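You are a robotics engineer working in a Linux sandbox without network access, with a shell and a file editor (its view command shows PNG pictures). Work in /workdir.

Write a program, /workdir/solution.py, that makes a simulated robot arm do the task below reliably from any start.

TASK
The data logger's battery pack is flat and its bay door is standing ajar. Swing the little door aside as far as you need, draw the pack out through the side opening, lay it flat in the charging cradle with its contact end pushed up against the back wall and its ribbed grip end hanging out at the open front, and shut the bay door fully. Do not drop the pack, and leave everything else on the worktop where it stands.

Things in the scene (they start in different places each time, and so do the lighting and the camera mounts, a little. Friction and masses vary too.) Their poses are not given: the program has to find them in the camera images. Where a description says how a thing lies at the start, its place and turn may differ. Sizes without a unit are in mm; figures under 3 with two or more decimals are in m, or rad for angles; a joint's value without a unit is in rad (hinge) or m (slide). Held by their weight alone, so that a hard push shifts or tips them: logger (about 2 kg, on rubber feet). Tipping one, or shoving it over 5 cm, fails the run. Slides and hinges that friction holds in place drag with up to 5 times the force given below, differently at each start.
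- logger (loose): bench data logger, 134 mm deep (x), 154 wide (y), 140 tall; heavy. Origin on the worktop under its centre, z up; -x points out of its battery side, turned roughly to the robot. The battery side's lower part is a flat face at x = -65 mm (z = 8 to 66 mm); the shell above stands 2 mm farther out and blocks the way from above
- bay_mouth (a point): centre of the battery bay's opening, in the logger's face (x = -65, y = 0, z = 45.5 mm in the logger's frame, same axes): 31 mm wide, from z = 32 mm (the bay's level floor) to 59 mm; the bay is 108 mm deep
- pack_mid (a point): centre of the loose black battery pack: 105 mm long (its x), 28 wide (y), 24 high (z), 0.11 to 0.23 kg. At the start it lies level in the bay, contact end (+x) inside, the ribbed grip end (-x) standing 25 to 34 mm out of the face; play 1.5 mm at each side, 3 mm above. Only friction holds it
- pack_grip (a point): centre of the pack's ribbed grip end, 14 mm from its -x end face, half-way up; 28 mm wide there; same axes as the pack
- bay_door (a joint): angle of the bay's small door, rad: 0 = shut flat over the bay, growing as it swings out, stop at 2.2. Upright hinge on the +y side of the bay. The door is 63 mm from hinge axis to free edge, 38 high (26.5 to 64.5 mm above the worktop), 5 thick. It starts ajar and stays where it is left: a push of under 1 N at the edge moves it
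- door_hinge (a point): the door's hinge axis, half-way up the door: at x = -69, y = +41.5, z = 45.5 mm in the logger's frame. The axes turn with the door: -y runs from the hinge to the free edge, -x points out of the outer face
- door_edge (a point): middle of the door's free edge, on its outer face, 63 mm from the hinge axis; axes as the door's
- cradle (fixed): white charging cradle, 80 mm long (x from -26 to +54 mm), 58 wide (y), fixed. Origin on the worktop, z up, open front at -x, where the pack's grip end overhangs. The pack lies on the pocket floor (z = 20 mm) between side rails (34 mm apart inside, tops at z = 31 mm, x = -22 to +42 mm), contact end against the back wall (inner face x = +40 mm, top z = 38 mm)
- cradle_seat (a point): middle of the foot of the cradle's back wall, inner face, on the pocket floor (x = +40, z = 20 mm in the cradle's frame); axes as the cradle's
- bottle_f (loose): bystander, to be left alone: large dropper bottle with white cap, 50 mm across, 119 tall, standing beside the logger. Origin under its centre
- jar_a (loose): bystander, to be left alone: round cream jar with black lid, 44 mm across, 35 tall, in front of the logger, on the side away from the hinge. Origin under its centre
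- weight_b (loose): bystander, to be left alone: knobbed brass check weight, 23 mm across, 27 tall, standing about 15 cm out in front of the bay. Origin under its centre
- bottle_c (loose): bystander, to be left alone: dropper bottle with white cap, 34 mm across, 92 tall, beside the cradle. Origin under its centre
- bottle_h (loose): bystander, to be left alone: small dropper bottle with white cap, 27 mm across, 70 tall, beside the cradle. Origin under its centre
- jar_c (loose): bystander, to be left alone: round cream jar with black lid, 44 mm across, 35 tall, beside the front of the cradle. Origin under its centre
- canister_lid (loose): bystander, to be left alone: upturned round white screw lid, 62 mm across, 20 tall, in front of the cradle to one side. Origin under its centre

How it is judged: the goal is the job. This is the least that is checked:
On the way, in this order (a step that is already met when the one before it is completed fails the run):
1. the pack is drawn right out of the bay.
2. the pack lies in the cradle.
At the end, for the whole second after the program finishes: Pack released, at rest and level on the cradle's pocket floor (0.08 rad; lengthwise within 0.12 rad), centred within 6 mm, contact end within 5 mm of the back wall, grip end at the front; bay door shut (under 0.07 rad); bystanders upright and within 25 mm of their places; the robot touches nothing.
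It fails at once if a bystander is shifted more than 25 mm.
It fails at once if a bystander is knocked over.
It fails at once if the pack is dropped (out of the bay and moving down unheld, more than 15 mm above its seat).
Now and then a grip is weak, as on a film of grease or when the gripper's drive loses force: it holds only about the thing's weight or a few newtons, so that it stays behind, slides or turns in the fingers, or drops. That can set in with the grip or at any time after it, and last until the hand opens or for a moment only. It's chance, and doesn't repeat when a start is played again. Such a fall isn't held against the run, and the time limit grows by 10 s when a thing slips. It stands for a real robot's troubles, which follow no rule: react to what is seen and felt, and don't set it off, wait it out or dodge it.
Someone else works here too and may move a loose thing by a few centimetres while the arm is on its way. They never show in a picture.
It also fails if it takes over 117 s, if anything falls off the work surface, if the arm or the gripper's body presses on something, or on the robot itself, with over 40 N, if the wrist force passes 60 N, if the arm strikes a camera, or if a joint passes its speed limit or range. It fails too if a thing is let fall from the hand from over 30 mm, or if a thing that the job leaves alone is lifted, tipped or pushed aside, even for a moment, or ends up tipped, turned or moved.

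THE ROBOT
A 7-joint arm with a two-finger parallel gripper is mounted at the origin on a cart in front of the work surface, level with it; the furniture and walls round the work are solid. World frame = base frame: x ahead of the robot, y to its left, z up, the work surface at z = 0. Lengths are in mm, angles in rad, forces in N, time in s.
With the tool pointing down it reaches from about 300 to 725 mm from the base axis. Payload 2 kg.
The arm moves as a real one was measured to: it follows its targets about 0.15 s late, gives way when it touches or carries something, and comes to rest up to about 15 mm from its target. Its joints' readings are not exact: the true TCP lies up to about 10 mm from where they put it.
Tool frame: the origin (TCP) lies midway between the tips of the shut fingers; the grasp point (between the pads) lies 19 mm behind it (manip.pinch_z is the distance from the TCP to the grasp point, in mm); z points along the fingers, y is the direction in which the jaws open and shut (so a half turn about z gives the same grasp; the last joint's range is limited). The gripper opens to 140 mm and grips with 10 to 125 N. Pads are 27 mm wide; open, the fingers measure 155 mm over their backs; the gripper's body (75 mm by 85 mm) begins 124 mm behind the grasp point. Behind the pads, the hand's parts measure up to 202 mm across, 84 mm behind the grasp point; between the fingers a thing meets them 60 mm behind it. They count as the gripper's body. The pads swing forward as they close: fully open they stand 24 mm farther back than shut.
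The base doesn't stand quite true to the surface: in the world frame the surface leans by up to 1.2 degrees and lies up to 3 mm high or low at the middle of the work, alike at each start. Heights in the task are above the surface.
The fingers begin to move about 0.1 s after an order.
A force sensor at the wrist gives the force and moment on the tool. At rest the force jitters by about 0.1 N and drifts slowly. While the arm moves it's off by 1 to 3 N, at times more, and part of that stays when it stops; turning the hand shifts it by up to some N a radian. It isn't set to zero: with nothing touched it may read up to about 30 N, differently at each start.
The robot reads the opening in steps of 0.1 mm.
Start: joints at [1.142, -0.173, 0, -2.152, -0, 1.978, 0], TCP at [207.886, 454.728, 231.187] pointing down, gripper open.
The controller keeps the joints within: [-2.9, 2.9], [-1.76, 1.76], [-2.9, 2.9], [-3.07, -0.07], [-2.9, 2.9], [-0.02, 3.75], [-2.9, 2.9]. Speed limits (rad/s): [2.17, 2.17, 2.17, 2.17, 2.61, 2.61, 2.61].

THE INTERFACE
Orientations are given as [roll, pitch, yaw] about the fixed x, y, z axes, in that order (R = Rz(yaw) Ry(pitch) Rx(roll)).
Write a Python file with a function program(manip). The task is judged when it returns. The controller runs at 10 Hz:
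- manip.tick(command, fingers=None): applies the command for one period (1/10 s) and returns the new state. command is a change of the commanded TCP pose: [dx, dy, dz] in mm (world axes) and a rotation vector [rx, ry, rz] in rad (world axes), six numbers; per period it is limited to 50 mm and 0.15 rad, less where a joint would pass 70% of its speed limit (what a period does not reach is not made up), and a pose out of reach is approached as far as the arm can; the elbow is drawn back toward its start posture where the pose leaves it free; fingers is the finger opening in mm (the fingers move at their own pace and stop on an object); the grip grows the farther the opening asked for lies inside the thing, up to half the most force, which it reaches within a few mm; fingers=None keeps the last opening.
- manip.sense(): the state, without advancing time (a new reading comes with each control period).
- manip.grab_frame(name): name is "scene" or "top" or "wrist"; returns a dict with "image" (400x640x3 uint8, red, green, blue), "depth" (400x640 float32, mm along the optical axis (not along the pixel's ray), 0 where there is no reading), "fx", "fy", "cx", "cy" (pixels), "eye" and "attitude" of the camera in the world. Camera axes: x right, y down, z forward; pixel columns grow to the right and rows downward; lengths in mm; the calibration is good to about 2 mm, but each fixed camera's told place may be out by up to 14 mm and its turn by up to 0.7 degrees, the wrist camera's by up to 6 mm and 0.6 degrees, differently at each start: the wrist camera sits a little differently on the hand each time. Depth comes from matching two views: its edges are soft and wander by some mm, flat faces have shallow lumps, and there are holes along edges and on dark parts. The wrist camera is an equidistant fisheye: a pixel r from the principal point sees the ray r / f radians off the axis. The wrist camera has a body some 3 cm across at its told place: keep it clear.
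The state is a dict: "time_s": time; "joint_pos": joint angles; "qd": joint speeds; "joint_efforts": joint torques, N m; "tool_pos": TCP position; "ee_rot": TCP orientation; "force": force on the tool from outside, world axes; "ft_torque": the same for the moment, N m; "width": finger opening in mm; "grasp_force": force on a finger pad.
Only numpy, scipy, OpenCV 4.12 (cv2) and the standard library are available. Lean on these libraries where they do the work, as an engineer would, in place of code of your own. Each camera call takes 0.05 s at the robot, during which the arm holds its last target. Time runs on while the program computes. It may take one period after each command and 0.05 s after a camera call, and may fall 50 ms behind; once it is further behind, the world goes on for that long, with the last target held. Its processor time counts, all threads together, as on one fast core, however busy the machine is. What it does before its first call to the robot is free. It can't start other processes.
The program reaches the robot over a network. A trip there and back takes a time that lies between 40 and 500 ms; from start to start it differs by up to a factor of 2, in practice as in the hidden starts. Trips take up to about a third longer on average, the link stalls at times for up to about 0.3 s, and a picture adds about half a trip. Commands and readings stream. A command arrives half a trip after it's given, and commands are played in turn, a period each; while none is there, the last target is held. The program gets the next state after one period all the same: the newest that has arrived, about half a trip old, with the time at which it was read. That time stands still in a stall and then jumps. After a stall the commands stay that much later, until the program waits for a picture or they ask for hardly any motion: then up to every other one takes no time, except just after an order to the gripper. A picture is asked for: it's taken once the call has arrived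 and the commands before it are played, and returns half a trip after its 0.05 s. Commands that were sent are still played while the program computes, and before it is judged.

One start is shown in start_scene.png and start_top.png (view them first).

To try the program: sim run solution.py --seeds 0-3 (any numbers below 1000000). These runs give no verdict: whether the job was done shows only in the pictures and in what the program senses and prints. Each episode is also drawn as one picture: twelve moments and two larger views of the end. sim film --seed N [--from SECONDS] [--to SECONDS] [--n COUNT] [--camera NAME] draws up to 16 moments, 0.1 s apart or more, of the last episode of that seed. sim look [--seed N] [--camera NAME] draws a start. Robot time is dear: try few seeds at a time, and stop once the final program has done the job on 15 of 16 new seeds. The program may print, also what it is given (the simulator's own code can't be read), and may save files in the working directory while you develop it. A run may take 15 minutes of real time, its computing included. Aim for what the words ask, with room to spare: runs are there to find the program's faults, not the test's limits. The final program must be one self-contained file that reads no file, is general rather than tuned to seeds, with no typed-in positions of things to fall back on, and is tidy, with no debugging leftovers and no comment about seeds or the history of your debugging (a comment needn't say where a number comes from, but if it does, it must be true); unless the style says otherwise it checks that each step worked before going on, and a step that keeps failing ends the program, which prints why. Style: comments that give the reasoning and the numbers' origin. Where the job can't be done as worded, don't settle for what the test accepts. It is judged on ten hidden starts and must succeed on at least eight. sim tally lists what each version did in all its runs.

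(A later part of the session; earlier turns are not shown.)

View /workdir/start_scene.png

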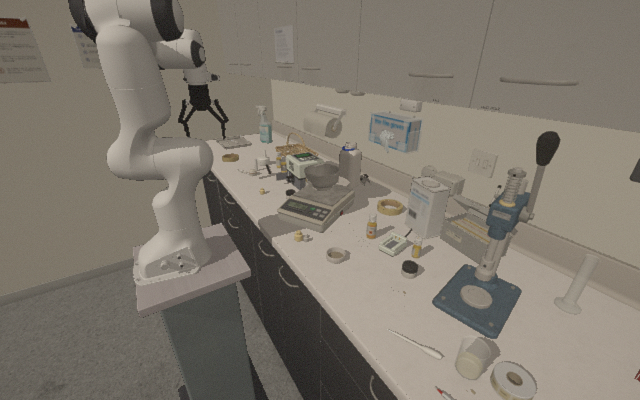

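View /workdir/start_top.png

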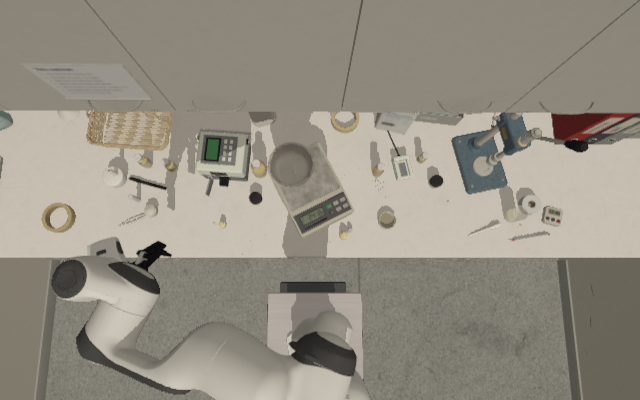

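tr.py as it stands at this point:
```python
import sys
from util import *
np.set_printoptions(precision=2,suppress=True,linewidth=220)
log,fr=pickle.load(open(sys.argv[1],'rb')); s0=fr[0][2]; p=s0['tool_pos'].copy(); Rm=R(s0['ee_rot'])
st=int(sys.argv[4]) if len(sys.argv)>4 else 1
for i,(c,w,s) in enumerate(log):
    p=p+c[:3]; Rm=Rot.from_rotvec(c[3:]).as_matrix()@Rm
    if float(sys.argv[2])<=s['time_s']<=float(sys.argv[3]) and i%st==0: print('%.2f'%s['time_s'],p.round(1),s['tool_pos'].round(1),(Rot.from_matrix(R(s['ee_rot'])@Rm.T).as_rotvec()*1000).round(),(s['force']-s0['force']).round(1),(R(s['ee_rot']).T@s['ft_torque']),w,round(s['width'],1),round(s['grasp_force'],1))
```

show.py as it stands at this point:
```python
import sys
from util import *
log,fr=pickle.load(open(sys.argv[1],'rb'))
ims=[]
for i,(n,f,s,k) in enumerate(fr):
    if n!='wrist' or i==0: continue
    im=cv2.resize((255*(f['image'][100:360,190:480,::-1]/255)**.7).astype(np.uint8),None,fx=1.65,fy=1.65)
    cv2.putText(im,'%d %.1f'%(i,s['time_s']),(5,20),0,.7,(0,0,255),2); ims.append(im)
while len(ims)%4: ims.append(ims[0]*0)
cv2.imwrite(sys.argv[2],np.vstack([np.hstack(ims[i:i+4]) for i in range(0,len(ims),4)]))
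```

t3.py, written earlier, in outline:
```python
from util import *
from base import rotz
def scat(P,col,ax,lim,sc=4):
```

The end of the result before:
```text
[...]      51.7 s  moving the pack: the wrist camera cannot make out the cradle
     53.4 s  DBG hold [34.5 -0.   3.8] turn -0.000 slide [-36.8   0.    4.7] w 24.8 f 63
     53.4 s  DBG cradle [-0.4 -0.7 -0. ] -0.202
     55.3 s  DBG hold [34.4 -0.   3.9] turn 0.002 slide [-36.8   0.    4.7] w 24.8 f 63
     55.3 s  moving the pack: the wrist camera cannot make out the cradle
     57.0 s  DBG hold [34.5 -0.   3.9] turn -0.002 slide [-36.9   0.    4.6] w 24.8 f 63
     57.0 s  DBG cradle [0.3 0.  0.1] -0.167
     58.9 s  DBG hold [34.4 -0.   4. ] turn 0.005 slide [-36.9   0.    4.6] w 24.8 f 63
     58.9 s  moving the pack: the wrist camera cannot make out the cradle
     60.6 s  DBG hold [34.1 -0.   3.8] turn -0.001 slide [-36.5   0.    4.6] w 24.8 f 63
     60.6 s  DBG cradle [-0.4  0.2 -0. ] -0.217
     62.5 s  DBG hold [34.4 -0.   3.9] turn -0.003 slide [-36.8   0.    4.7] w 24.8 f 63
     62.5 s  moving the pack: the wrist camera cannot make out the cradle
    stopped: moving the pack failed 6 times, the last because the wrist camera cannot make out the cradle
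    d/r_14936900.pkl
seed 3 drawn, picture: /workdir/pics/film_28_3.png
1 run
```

```bash
cd /workdir; python3 tr.py d/r_14869940.pkl 25 31.5 2; echo; python3 tr.py d/r_14936900.pkl 23 38 3; python3 show.py d/r_14936900.pkl a1.png; sim film --seed 2 --from 25.5 --to 31.5 --n 16 --camera wrist
```

View /workdir/a1.png

```text
25.06 [429.9 390.2   6.4] [426.7 382.1   8.6] [-18.   2. -15.] [-1.7 -0.7 -0. ] [ 0.31 -0.61  0.08] 42.0 42.0 0.0
25.37 [429.9 390.2   6.4] [426.7 382.1   8.6] [-18.   2. -15.] [-1.7 -0.7 -0.1] [ 0.29 -0.61  0.08] 15.0 42.0 0.0
25.57 [429.9 390.2   6.4] [426.9 382.3   8.9] [-18.   1. -15.] [-1.3 -1.4  1.1] [ 0.19 -0.44  0.07] 15.0 25.0 55.5
25.77 [429.8 390.2   6.4] [427.2 382.7   9. ] [-17.   1. -15.] [-1.9 -0.8  0.7] [ 0.24 -0.66  0.08] 15.0 24.8 63.2
25.97 [429.8 390.2   6.4] [427.2 382.7   9. ] [-17.   1. -15.] [-2.1 -0.8  0.8] [ 0.25 -0.7   0.09] 15.0 24.8 63.2
26.16 [428.2 383.    7. ] [427.2 382.7   9. ] [ 17. -12.  -6.] [-2.  -0.8  0.7] [ 0.25 -0.7   0.09] 15.0 24.8 63.2
26.37 [423.7 379.8  24.9] [427.2 382.7   9. ] [ 12. -18.  -5.] [-2.  -0.8  0.6] [ 0.25 -0.69  0.09] 15.0 24.8 63.2
26.57 [421.8 378.9  56.6] [427.2 382.2   9.2] [  6. -16.  -6.] [-1.9 -1.2 -2.1] [ 0.33 -0.81  0.08] 15.0 24.8 63.0
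26.77 [421.7 379.  101.9] [429.4 382.4  19.5] [  5. -14.  -7.] [-1.4 -0.9 -3. ] [ 0.3  -0.87  0.08] 15.0 24.8 62.9
26.97 [421.6 376.  144. ] [432.1 383.5  56.5] [  8. -20.  -9.] [-2.  -1.4 -3.4] [ 0.28 -0.84  0.09] 15.0 24.8 62.9
27.16 [423.1 355.2 169.4] [432.1 383.4 105.4] [  9. -22. -18.] [-1.  -0.6 -1.6] [ 0.25 -0.82  0.08] 15.0 24.8 62.9
27.37 [431.9 324.8 177.2] [430.  376.9 147.7] [-20.  11. -61.] [-2.3  0.7 -1.3] [ 0.37 -0.82  0.09] 15.0 24.8 62.9
27.57 [433.  278.9 177.2] [432.2 357.1 169.1] [-21.  16. -77.] [-1.5  0.5 -1.6] [ 0.58 -0.85  0.08] 15.0 24.8 62.9
27.77 [433.1 233.3 177.2] [435.3 312.7 171.3] [-33.  27. -83.] [-1.3 -0.7 -2.4] [ 0.33 -0.78  0.08] 15.0 24.8 62.9
27.97 [433.1 187.7 177.2] [433.9 265.5 169.5] [-31.  37. -86.] [-0.9 -0.6 -2.1] [ 0.3  -0.79  0.07] 15.0 24.8 62.9
28.17 [433.1 142.1 177.2] [432.3 220.2 169.8] [-27.  41. -85.] [-1.9 -1.  -2.2] [ 0.3  -0.77  0.08] 15.0 24.8 62.9
28.36 [433.1  96.5 177.3] [431.5 176.2 169.7] [-23.  43. -86.] [-1.3 -1.2 -1.3] [ 0.27 -0.75  0.08] 15.0 24.8 62.9
28.57 [433.7  51.  177.3] [425.6 144.  169.8] [ -8.  44. -52.] [-10.2  12.6  -1.1] [ 5.11 -3.98 -0.77] 15.0 24.8 63.4
28.77 [428.5  -0.6 176.5] [416.6 124.9 170.2] [46. 14. 33.] [-14.6  26.    0.2] [10.24 -4.98 -1.79] 15.0 24.8 67.0
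28.96 [424.  130.4 167.8] [404.   80.2 161.7] [43. 61. 80.] [-29.   31.2   4.9] [13.75 -9.16 -2.64] 15.0 24.8 73.6
29.15 [423.9 140.8 160.3] [417.   14.9 168.3] [18. 44. 27.] [  0.  -12.8  -1.5] [-1.68 -0.49  0.18] 15.0 24.8 64.1
29.37 [423.7 159.6 152. ] [411.   35.6 165.3] [-33.  43.   9.] [-7.  -5.4 -0.3] [-1.57 -2.55  0.4 ] 15.0 24.8 64.3
29.57 [424.9 168.  143.6] [406.6  51.4 155.6] [-29.  54.  25.] [-9.  -4.  -0.4] [-0.94 -3.02  0.26] 15.0 24.8 64.3
29.77 [425.4 181.4 135.2] [405.   66.6 146.6] [-24.  60.  27.] [-9.1 -3.2 -2.1] [-0.7  -3.07  0.22] 15.0 24.8 64.1
29.96 [425.9 194.9 126.9] [406.2  70.6 139.1] [-35.  60.  10.] [-9.2 -9.6  0. ] [-2.79 -2.7   0.71] 15.0 24.8 64.4
30.16 [426.3 208.4 118.5] [407.6  74.5 132.1] [-45.  59. -12.] [ -8.4 -14.3   1.5] [-4.68 -2.    1.15] 15.0 24.8 64.7
30.37 [427.6 221.5 110.8] [410.   88.3 123.8] [-38.  48. -14.] [-6.5 -3.2 -3.1] [-0.27 -2.43  0.16] 15.0 24.8 64.0
30.57 [428.9 235.  103. ] [415.2 120.3 116.1] [-21.  21.  26.] [-2.6 -0.3 -2.7] [ 0.42 -1.16  0.08] 15.0 24.7 64.1
30.63 [429.3 248.9  94.7] [417.3 125.2 114.4] [-21.  17.  36.] [-3.  -0.7 -2.2] [ 0.35 -1.19  0.09] 15.0 24.7 64.1
30.97 [429.6 262.6  86.4] [423.3 145.3 105.5] [-21.  15.  34.] [-1.9 -0.3 -2.1] [ 0.41 -0.83  0.08] 15.0 24.7 64.1
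31.16 [430.5 276.2  78.3] [424.1 147.9 102.8] [-10.  23.  26.] [-1.1 -1.8 -1.8] [ 0.15 -0.72  0.09] 15.0 24.7 64.1
31.35 [433.2 285.6  70.3] [422.8 160.4  97.5] [-1. 27. 32.] [-1.8 -1.5 -1.7] [ 0.26 -0.81  0.08] 15.0 24.7 64.1

23.69 [393.9 422.6 132.9] [390.2 411.9 130.9] [-29.  -5.  -9.] [ 0.2 -1.4 -1.9] [ 0.14 -0.75  0.02] 15.0 24.1 63.4
23.99 [418.4 417.3 130.6] [391.  411.6 131.1] [-23.  15. -18.] [-0.4 -1.3 -2. ] [ 0.11 -0.83  0.02] 15.0 24.1 63.4
24.29 [436.9 415.1 126.3] [406.9 407.5 131.2] [-12.  11. -26.] [ 0.  -1.5 -1.5] [ 0.06 -0.73  0.02] 15.0 24.1 63.4
24.59 [457.1 412.  121.3] [423.4 406.4 125.9] [ -8.  16. -27.] [ 0.1 -1.2 -1.2] [ 0.09 -0.76  0.02] 15.0 24.1 63.4
24.89 [469.7 410.3 118. ] [443.  403.5 121.1] [ -7.  16. -26.] [ 0.  -1.4 -1.7] [ 0.07 -0.72  0.02] 15.0 24.1 63.4
25.19 [469.5 408.2 113.4] [460.3 401.3 116.4] [-13.  29.  -6.] [ 0.7 -1.4 -1.7] [ 0.07 -0.66  0.02] 15.0 24.1 63.4
25.49 [469.6 408.  106.8] [462.2 402.9 113.7] [-14.  30.  -2.] [ 0.2 -1.4 -1.6] [ 0.11 -0.74  0.01] 15.0 24.1 63.4
25.79 [469.5 407.7 100.2] [462.1 402.2 106.9] [-15.  29.   0.] [ 0.2 -1.3 -1.5] [ 0.08 -0.73  0.02] 15.0 24.1 63.4
26.09 [464.1 410.1  97. ] [462.1 402.1 100.4] [-28.   8.   3.] [ 0.  -1.  -2.2] [ 0.09 -0.74  0.02] 15.0 24.1 63.4
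26.39 [463.4 409.5  97.7] [462.5 402.2  97.7] [-25.   4. -12.] [-0.1 -1.8 -0. ] [-0.13 -0.69  0.  ] 15.0 24.1 63.6
26.68 [463.2 409.4  98. ] [462.6 402.2  97.7] [-26.   3. -12.] [-0.2 -1.6  0. ] [-0.05 -0.77  0.01] 26.5 24.1 63.6
26.99 [462.2 408.8  98.2] [462.9 402.1  97.4] [-29.   5.   3.] [ 0.  -1.6 -0.3] [ 0.01 -0.79  0.02] 26.5 26.7 21.3
27.29 [451.9 405.9 100.3] [462.8 402.2  97.4] [-16.  11.   8.] [-0.2 -1.7  0.3] [-0.07 -0.74  0.01] 26.5 26.7 21.4
27.57 [437.2 404.7 101.6] [459.6 403.9  97.3] [-3.  5. 12.] [ 1.5 -1.9  0.4] [ 0.01 -0.12  0.03] 26.5 26.7 21.4
27.89 [429.6 412.1 100.6] [444.4 409.1  97.2] [-18.  26.   2.] [ 0.9 -1.4 -0.2] [ 0.1  -0.37  0.03] 26.5 26.7 21.3
28.18 [416.7 414.6  98.1] [432.2 411.   97.2] [-19.  25.   1.] [ 1.3 -1.7  0.4] [ 0.1  -0.23  0.03] 26.5 26.7 21.4
28.49 [404.2 417.1  93.5] [420.4 413.6  97. ] [-19.  19.   2.] [ 1.4 -1.3  2.2] [0.07 0.08 0.02] 26.5 26.7 21.4
28.79 [392.1 419.4  87.8] [410.9 415.9  96.8] [-19.  11.   3.] [ 2.5 -1.9  5.4] [-0.02  0.79  0.  ] 26.5 26.7 21.7
29.09 [381.1 421.5  80.3] [401.9 418.4  96.5] [-18.   2.   5.] [ 3.1 -2.8 10.2] [-0.4   1.55 -0.01] 26.5 26.7 22.0
29.38 [372.8 426.2  67.6] [395.9 419.8  96.6] [-15. -13.   7.] [ 4.6 -3.1 15.4] [-0.47  2.47 -0.05] 26.5 26.7 22.4
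29.68 [363.7 427.9  57.6] [388.9 422.5  96.4] [-16. -24.   9.] [ 2.7 -5.1 25.1] [-1.39  2.97 -0.06] 26.5 26.7 23.6
29.99 [393.3 428.8  96.1] [383.3 425.   95.7] [ -5. -64.   6.] [ 0.6 -5.6 34.2] [-1.78  3.27 -0.07] 26.5 26.8 25.1
30.29 [413.8 426.7  95.9] [385.4 422.1  97.5] [-17. -36. -12.] [-0.5 -2.7 -1.4] [-0.16 -0.92  0.03] 26.5 26.7 22.6
30.59 [436.9 420.1  96.5] [402.4 422.6  96.2] [-10. -10. -11.] [-1.1 -1.2  1.6] [ 0.12 -0.99  0.02] 26.5 26.7 22.8
30.89 [459.6 413.5  96.8] [424.2 414.5  96.3] [-14.  -7. -14.] [-0.  -1.3  1. ] [ 0.16 -0.87  0.03] 26.5 26.7 22.7
31.19 [467.  411.4  97. ] [445.7 407.3  96.4] [-16.  -4. -16.] [-0.9 -0.7  1. ] [ 0.15 -0.89  0.03] 26.5 26.7 22.7
31.98 [466.8 411.6  97.2] [458.7 403.6  96.2] [-15.   2. -13.] [-2.4 -2.2  2.8] [-0.52 -1.45 -0.03] 26.5 26.7 22.8
32.27 [458.  408.9  98.7] [458.7 403.6  96.2] [-16.  24.  -7.] [-2.5 -2.3  2.8] [-0.51 -1.46 -0.03] 26.5 26.7 22.8
32.57 [444.9 411.4  98.4] [457.  404.7  96.1] [-17.  24.  -4.] [-0.6 -4.1  6.3] [-1.08 -0.43 -0.07] 26.5 26.8 23.3
32.88 [431.9 413.9  96.4] [449.6 408.   96.3] [-21.  14.   2.] [ 1.9 -3.1  4.7] [-0.51  0.61 -0.02] 26.5 26.7 22.9
33.17 [419.2 416.3  93.1] [438.2 412.   96.2] [-19.   9.   2.] [ 1.9 -2.5  5.5] [-0.28  0.76 -0.  ] 26.5 26.7 22.9
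33.46 [407.1 418.5  87.7] [428.4 414.5  96. ] [-17.   3.   3.] [ 2.7 -2.6  7.7] [-0.19  1.11  0.01] 26.5 26.7 22.9
33.77 [395.6 420.6  81.3] [415.7 416.   94.7] [-20.   0.   3.] [ 1.8 -3.  11.2] [-0.57  1.09 -0.02] 26.5 26.8 23.1
34.08 [386.2 423.7  71.2] [401.7 418.6  91.1] [-18.  -0.   3.] [-0.3 -2.9 13.8] [-0.7   0.65  0.01] 26.5 26.8 23.7
34.37 [377.9 426.8  59.6] [387.6 421.6  85.2] [-16.   2.   2.] [-4.1 -2.7 16.5] [-0.88 -0.16  0.04] 26.5 26.8 24.6
34.67 [369.8 428.1  49.2] [373.6 423.9  75.7] [-14.   7.   1.] [-4.3 -1.1 13. ] [-0.35 -0.68  0.05] 26.5 26.8 24.9
34.98 [363.6 428.9  37.6] [365.3 425.4  58.3] [-12.  10.   4.] [-2.3 -0.6  7. ] [ 0.12 -0.56  0.01] 26.5 26.8 24.9
35.27 [358.1 429.6  25.4] [359.1 426.2  44.4] [-14.  11.   4.] [-1.9 -0.5  4.7] [ 0.2  -0.52 -0.  ] 26.5 26.8 25.0
35.58 [354.7 429.9  12.7] [352.5 427.3  31.7] [-14.  13.   5.] [-1.9 -0.   4.5] [ 0.28 -0.58 -0.01] 26.5 26.8 25.1
35.88 [352.1 430.3   8.1] [349.4 426.8  18.4] [-16.   7.   3.] [-1.2 -0.6  3.5] [ 0.26 -0.47 -0.02] 26.5 26.8 25.2
36.17 [348.4 430.9   7.2] [347.1 427.3   9.5] [-17.  -9.  -4.] [-1.5 -0.6  3. ] [ 0.19 -0.57 -0.01] 26.5 26.8 25.2
36.48 [348.3 430.8   7.2] [347.1 427.3   9.3] [-17.  -9.  -6.] [-1.4 -0.7  3.2] [ 0.16 -0.5  -0.01] 26.5 26.8 25.2
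36.77 [348.4 430.8   7.2] [347.1 427.3   9.3] [-17.  -9.  -6.] [-1.5 -0.8  3.2] [ 0.15 -0.5  -0.  ] 42.0 26.8 25.2
37.08 [351.6 433.9   6.6] [347.8 423.8   6.3] [-20.   3.  11.] [ 0.4 -1.3  0. ] [ 0.07 -0.6   0.02] 42.0 42.0 0.0
37.37 [339.8 420.6  24.2] [347.5 424.3   6.4] [ 16. -13.   1.] [ 0.4 -1.6  0.4] [ 0.04 -0.62  0.02] 42.0 42.0 0.0
37.67 [335.2 421.4  42.5] [344.2 425.2   9.3] [ 12. -11.  -2.] [ 0.5 -1.5 -0.4] [ 0.08 -0.64  0.02] 42.0 42.0 0.0
37.97 [330.5 422.3  60.7] [341.4 427.2  29.6] [ 12. -16.  -5.] [ 0.4 -1.3  0.2] [ 0.09 -0.61  0.02] 42.0 42.0 0.0
picture: /workdir/pics/part_1_2.png
```

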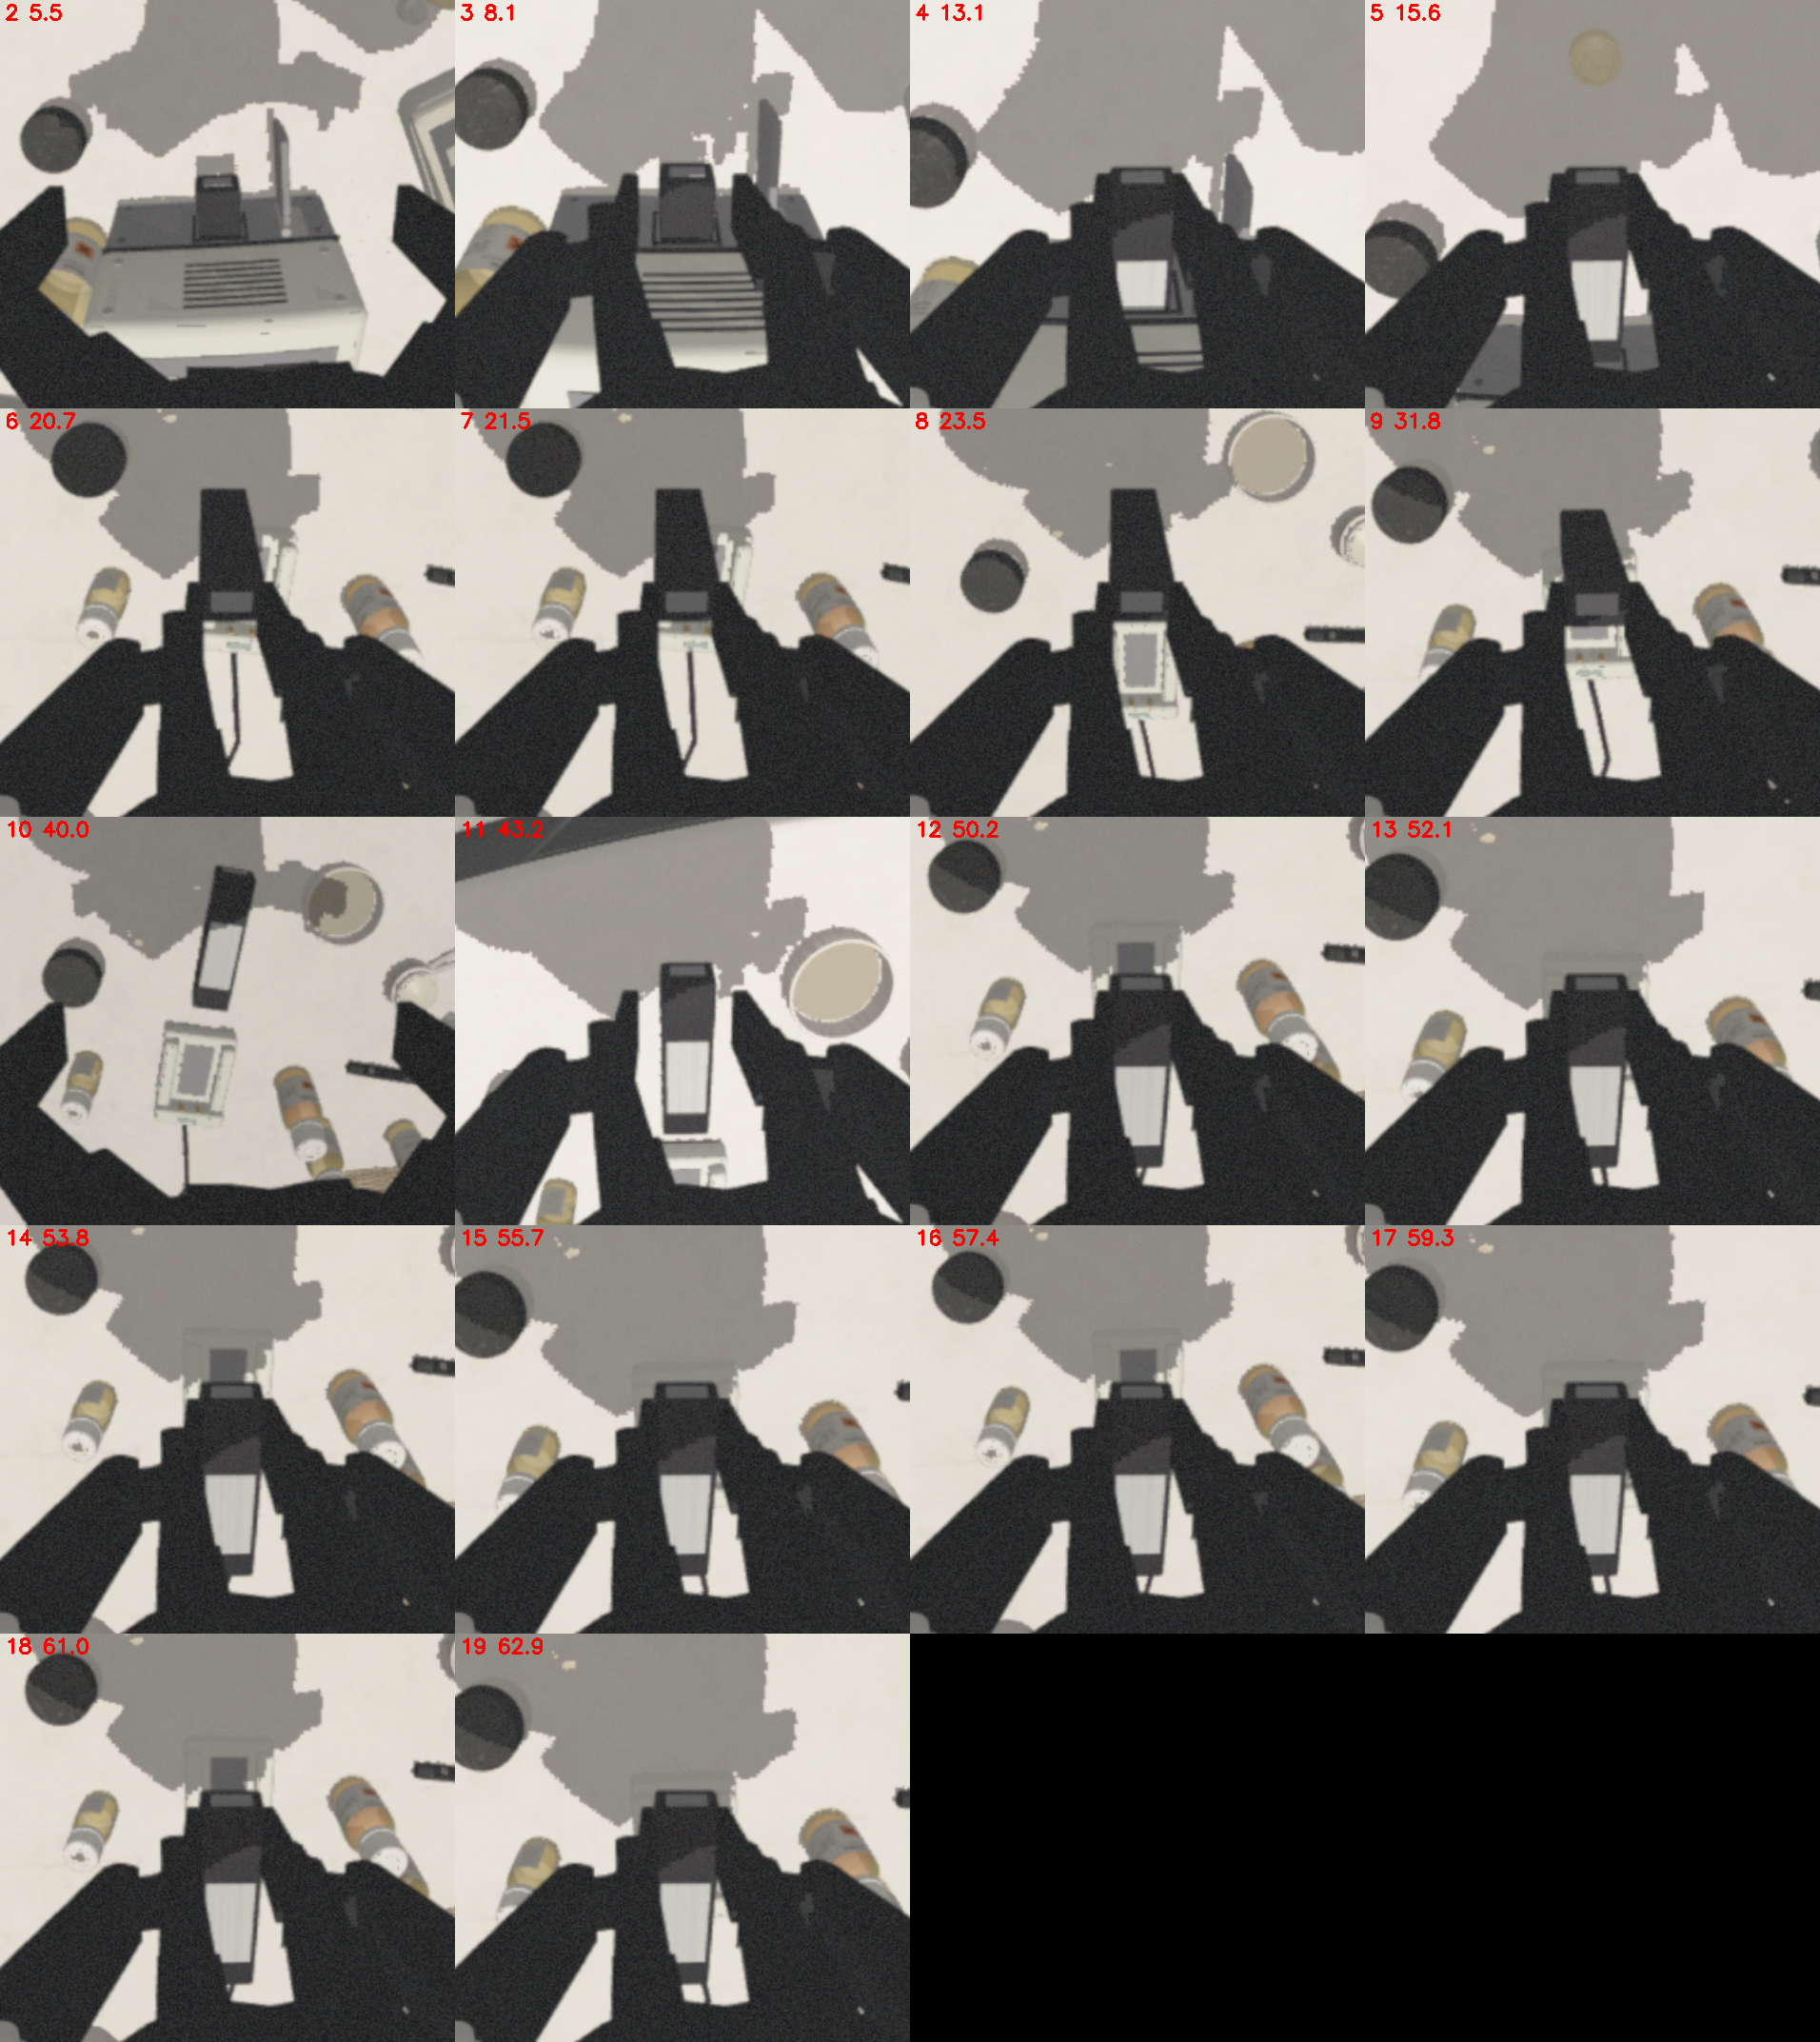

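```bash
cd /workdir; cat > t9.py <<'E'
from t3 import *
exec(open('p_head.py').read())
np.set_printoptions(precision=0,suppress=True,linewidth=250)
class M:
    i=0
    def sense(s): return fr[s.i][2]
    def grab_frame(s,n): return fr[s.i][1]
log,fr=pickle.load(open('d/r_14772441.pkl','rb'))
m=M(); cam=WristCamera(m); m.i=1; top,px=top_view(m); m.i=6; w=cam.look()
for v in (top,w):
  print('   ',np.arange(450,-451,-30.))
  for x in range(750,329,-30):
    print(x,np.array([max(v.heights[within(v.points,(x-15,y-15,-50),(x+15,y+15,600))],default=0) for y in range(450,-451,-30)]))
E
python3 t9.py
```

View /workdir/pics/part_1_2.png

```text
    [ 450.  420.  390.  360.  330.  300.  270.  240.  210.  180.  150.  120.   90.   60.   30.    0.  -30.  -60.  -90. -120. -150. -180. -210. -240. -270. -300. -330. -360. -390. -420. -450.]
750 [119. 112.  45.   5.  42.  67.   7.  20. 141. 125. 110.  93.   8.   6.   6.   6.   7.  21.  21.  19.  66.  24.   7. 122.   0.   0.   0. 101. 122. 132. 101.]
720 [181.   8.   4.   2.   6. 153.   6.   3. 145. 132. 127.  10.   7.   6.   7.   7.   9.  -2.  18.  24.  27.   6.   6. 149. 172. 189. 185. 193. 143.   6.   5.]
690 [ 5.  3.  2.  5.  6.  7.  9. 10.  5.  8.  1. 11. 27. 39. 19. 17. 18.  2.  2.  2.  2. 18. 29. 16. 34. 40. 42. 14.  3.  6.  5.]
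660 [  7.  -1.   2.  11.   8.   6.   7.  10.  12.   9.  16.  40.  85. 101.  53.  72.  70.  25.   7.   4.  10.  94. 105. 104. 104. 103.  84.  58.   8.   3.   6.]
630 [  4.   6.   3.  15.   8.   6.   8.   7.   6.   7.  39. 118. 152. 154. 148.  96.  86.  50.   6.   5.   7. 141. 145. 145. 144. 141. 136.  75.  13.   4.   9.]
600 [  5.   8.  13.   8.   3.   8.   9.   5.  11.  10. 117. 150. 152. 132. 151. 146.  94.  71.  19.   4.   8. 150. 147. 149. 150. 151. 144.  89.  32.  18.   6.]
570 [  1.   9.  11.  11.  13.  10.  10.   7.   7.  10. 135. 148. 109. 109. 125. 151. 117.  88.  29.   5.   8. 146. 147. 149. 150. 150. 145. 102.  95.  26.   7.]
540 [ 75.  23.  38.  35.   7.  16.   5.   3.   7.  11. 138. 141. 112. 109. 120. 148. 110.  89.  73.  10.   7. 140. 144. 149. 148. 152. 141. 122. 109.  31.   7.]
510 [ 86.  16.  26.  31.  14.  67.  59.   7.   4.   6.  11. 138. 134. 139. 138. 137.  89.  92.  89.  37.   7. 143. 142. 144. 145. 146. 141.  94.  74.   8.   4.]
480 [ 10.  24.  30.  32.   2.  65.  57.   7.   5.  10.   5.  80. 137. 141. 129.  91.  89.  87.  80.  63.   7.   6. 126.  57.  58.  15.   6.  14.  12.   7.   7.]
450 [ 9. 12. 15. 27.  3.  5.  7.  7.  5.  3.  6. 52. 85. 89. 93. 87. 80. 77. 74. 71. 37.  9. 43. 39.  5.  7. 10. 39. 36.  5. 10.]
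420 [ 2.  6.  4.  3. 20. 40. 38. 12.  4.  6.  8.  4. 74. 85. 86. 81. 76. 75. 68. 71. 42.  7. 11. 10. 10. 14.  6. 40. 32. 10.  6.]
390 [ 6. 10.  5.  6. 17. 39. 41.  4.  4.  7.  8.  5. 39. 81. 82. 79. 76. 73. 64. 46.  5.  9.  6. 10. 10.  4.  6.  6.  7.  8.  9.]
360 [ 7.  7.  8. 11.  6.  5. 12.  5.  4. 11. 11.  8. 10. 66. 72. 69. 61. 40. 23. 33. 12.  9.  6. 10. 11.  3.  3.  7.  7.  6. 10.]
330 [11.  5.  5.  4.  4.  6.  9.  8.  5. 12.  9.  9.  9. 10. 61. 54. 15. 11. 19. 31.  5.  9. 10.  8. 21.  9.  7.  7. 12.  9.  8.]
    [ 450.  420.  390.  360.  330.  300.  270.  240.  210.  180.  150.  120.   90.   60.   30.    0.  -30.  -60.  -90. -120. -150. -180. -210. -240. -270. -300. -330. -360. -390. -420. -450.]
750 [22.  0.  0.  0.  0.  0.  0.  0.  0.  0.  0.  0.  0.  0.  0.  0.  0.  0. 28. 26. 26.  0.  0.  0. 88.  0.  0.  0.  0.  0.  0.]
720 [ 24.   0.   0.   0.  16.  10.   0.   0.   0.   0.   0.   0.   0.   0.   0.   0.   0.  54.  32.  24.   2.   0.   0. 110.   0.   0.   0.   0.   0.   0.   0.]
690 [  0.   0.   0.   0.  10.  29.   2.   7.  12.  12.   2.   0.   0.   0.   0.   0.   0.   0.  27.  26.  22.   0.   0. 107.   0.   0.   0.   0.   0.   0.   0.]
660 [ 34.   0.   0.   5.  27.   2.  35.  30.   2.  23.  28.   0.   0.   0.   0.   0.   0.   0.  35.   9.   0.   0. 132.   0.   0.   0.   0.   0.   0.   0.   0.]
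630 [ 33.   0.   0.  14.  35.   2.   3.   3.   2.  10.   0.   0.   0.   0.   0.   0.   0.   0.   0.  13. 138. 142. 134.   0.   0.   0.   0.   0.   0.   0.   0.]
600 [  0.   0.   0.  26.  35.   2.   2.   2.   2.  62.  81.   0.   0.   0. 164. 157.   0.   0.   0.   0. 157. 141.   0.   0.   0.   0.   0.   0.   0.   0.   0.]
570 [ 23.   0.   0.   0.  35.   8.   2.   2.   2.  73.  91. 113. 114.   0. 178. 162.   0.  84.   0. 170. 135. 132.   0.   0.   0.   0.   0.   0.   0.   0.   0.]
540 [ 38.  33.  30. 125.   0.  35.   2.   2.   3.   2. 139. 133. 137.  87. 189. 162. 111.  92.   0. 110. 107. 107.   0.   0.   0.   0.   0.   0.   0.   0.   0.]
510 [105. 104.  66.  67.  29.  10.  39.   2.   2.   3. 155. 165. 163. 142. 190. 158.   0.  79.   0.  60.   0.  77.  32.   0.   0.   0.   0.   0.   0.   0.   0.]
480 [ 14.  32.  29.  32.  38.  33.  21.   2.   2.   3.   2. 196. 175. 170. 140.  81. 203. 104.  80.  68.  25.  12.   1.   0.   0.   0.   0.   0.   0.   0.   0.]
450 [  2.   3.  19.  22.  23.  41.   2.   3.   2.   2.   3.  76. 193. 172. 115. 116. 108.  76.  72.  69.  49.  10.   1.   0.   0.   0.   0.   0.   0.   0.   0.]
420 [  3.   2.   2.   3.  36.  37.  36.   2.   2.   2.   2.   3.  85. 126. 117.  74.  73.  69.  68.  63.   4.   2.   0.   0.   0.   0.   0.   0.   0.   0.   0.]
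390 [  3.   2.   2.   3.  35.  37.  36.   2. 182.   3.   3.   3.  73.  74.  73.  70.  68.  62.  53.  23.  10.   2.   0.   0.   0.   0.   0.   0.   0.   0.   0.]
360 [13.  3.  2.  2.  3.  2.  3.  3.  2. 25. 26.  3.  2. 67. 68. 63. 55.  2. 35. 32.  7.  2.  0.  0.  0.  0.  0.  0.  0.  0.  0.]
330 [ 2.  2.  3.  3.  2.  3.  2.  3.  2. 25. 27.  2.  2.  3. 56.  3.  2.  2. 10.  5.  2.  0.  0.  0.  0.  0.  0.  0.  0.  0.  0.]
```

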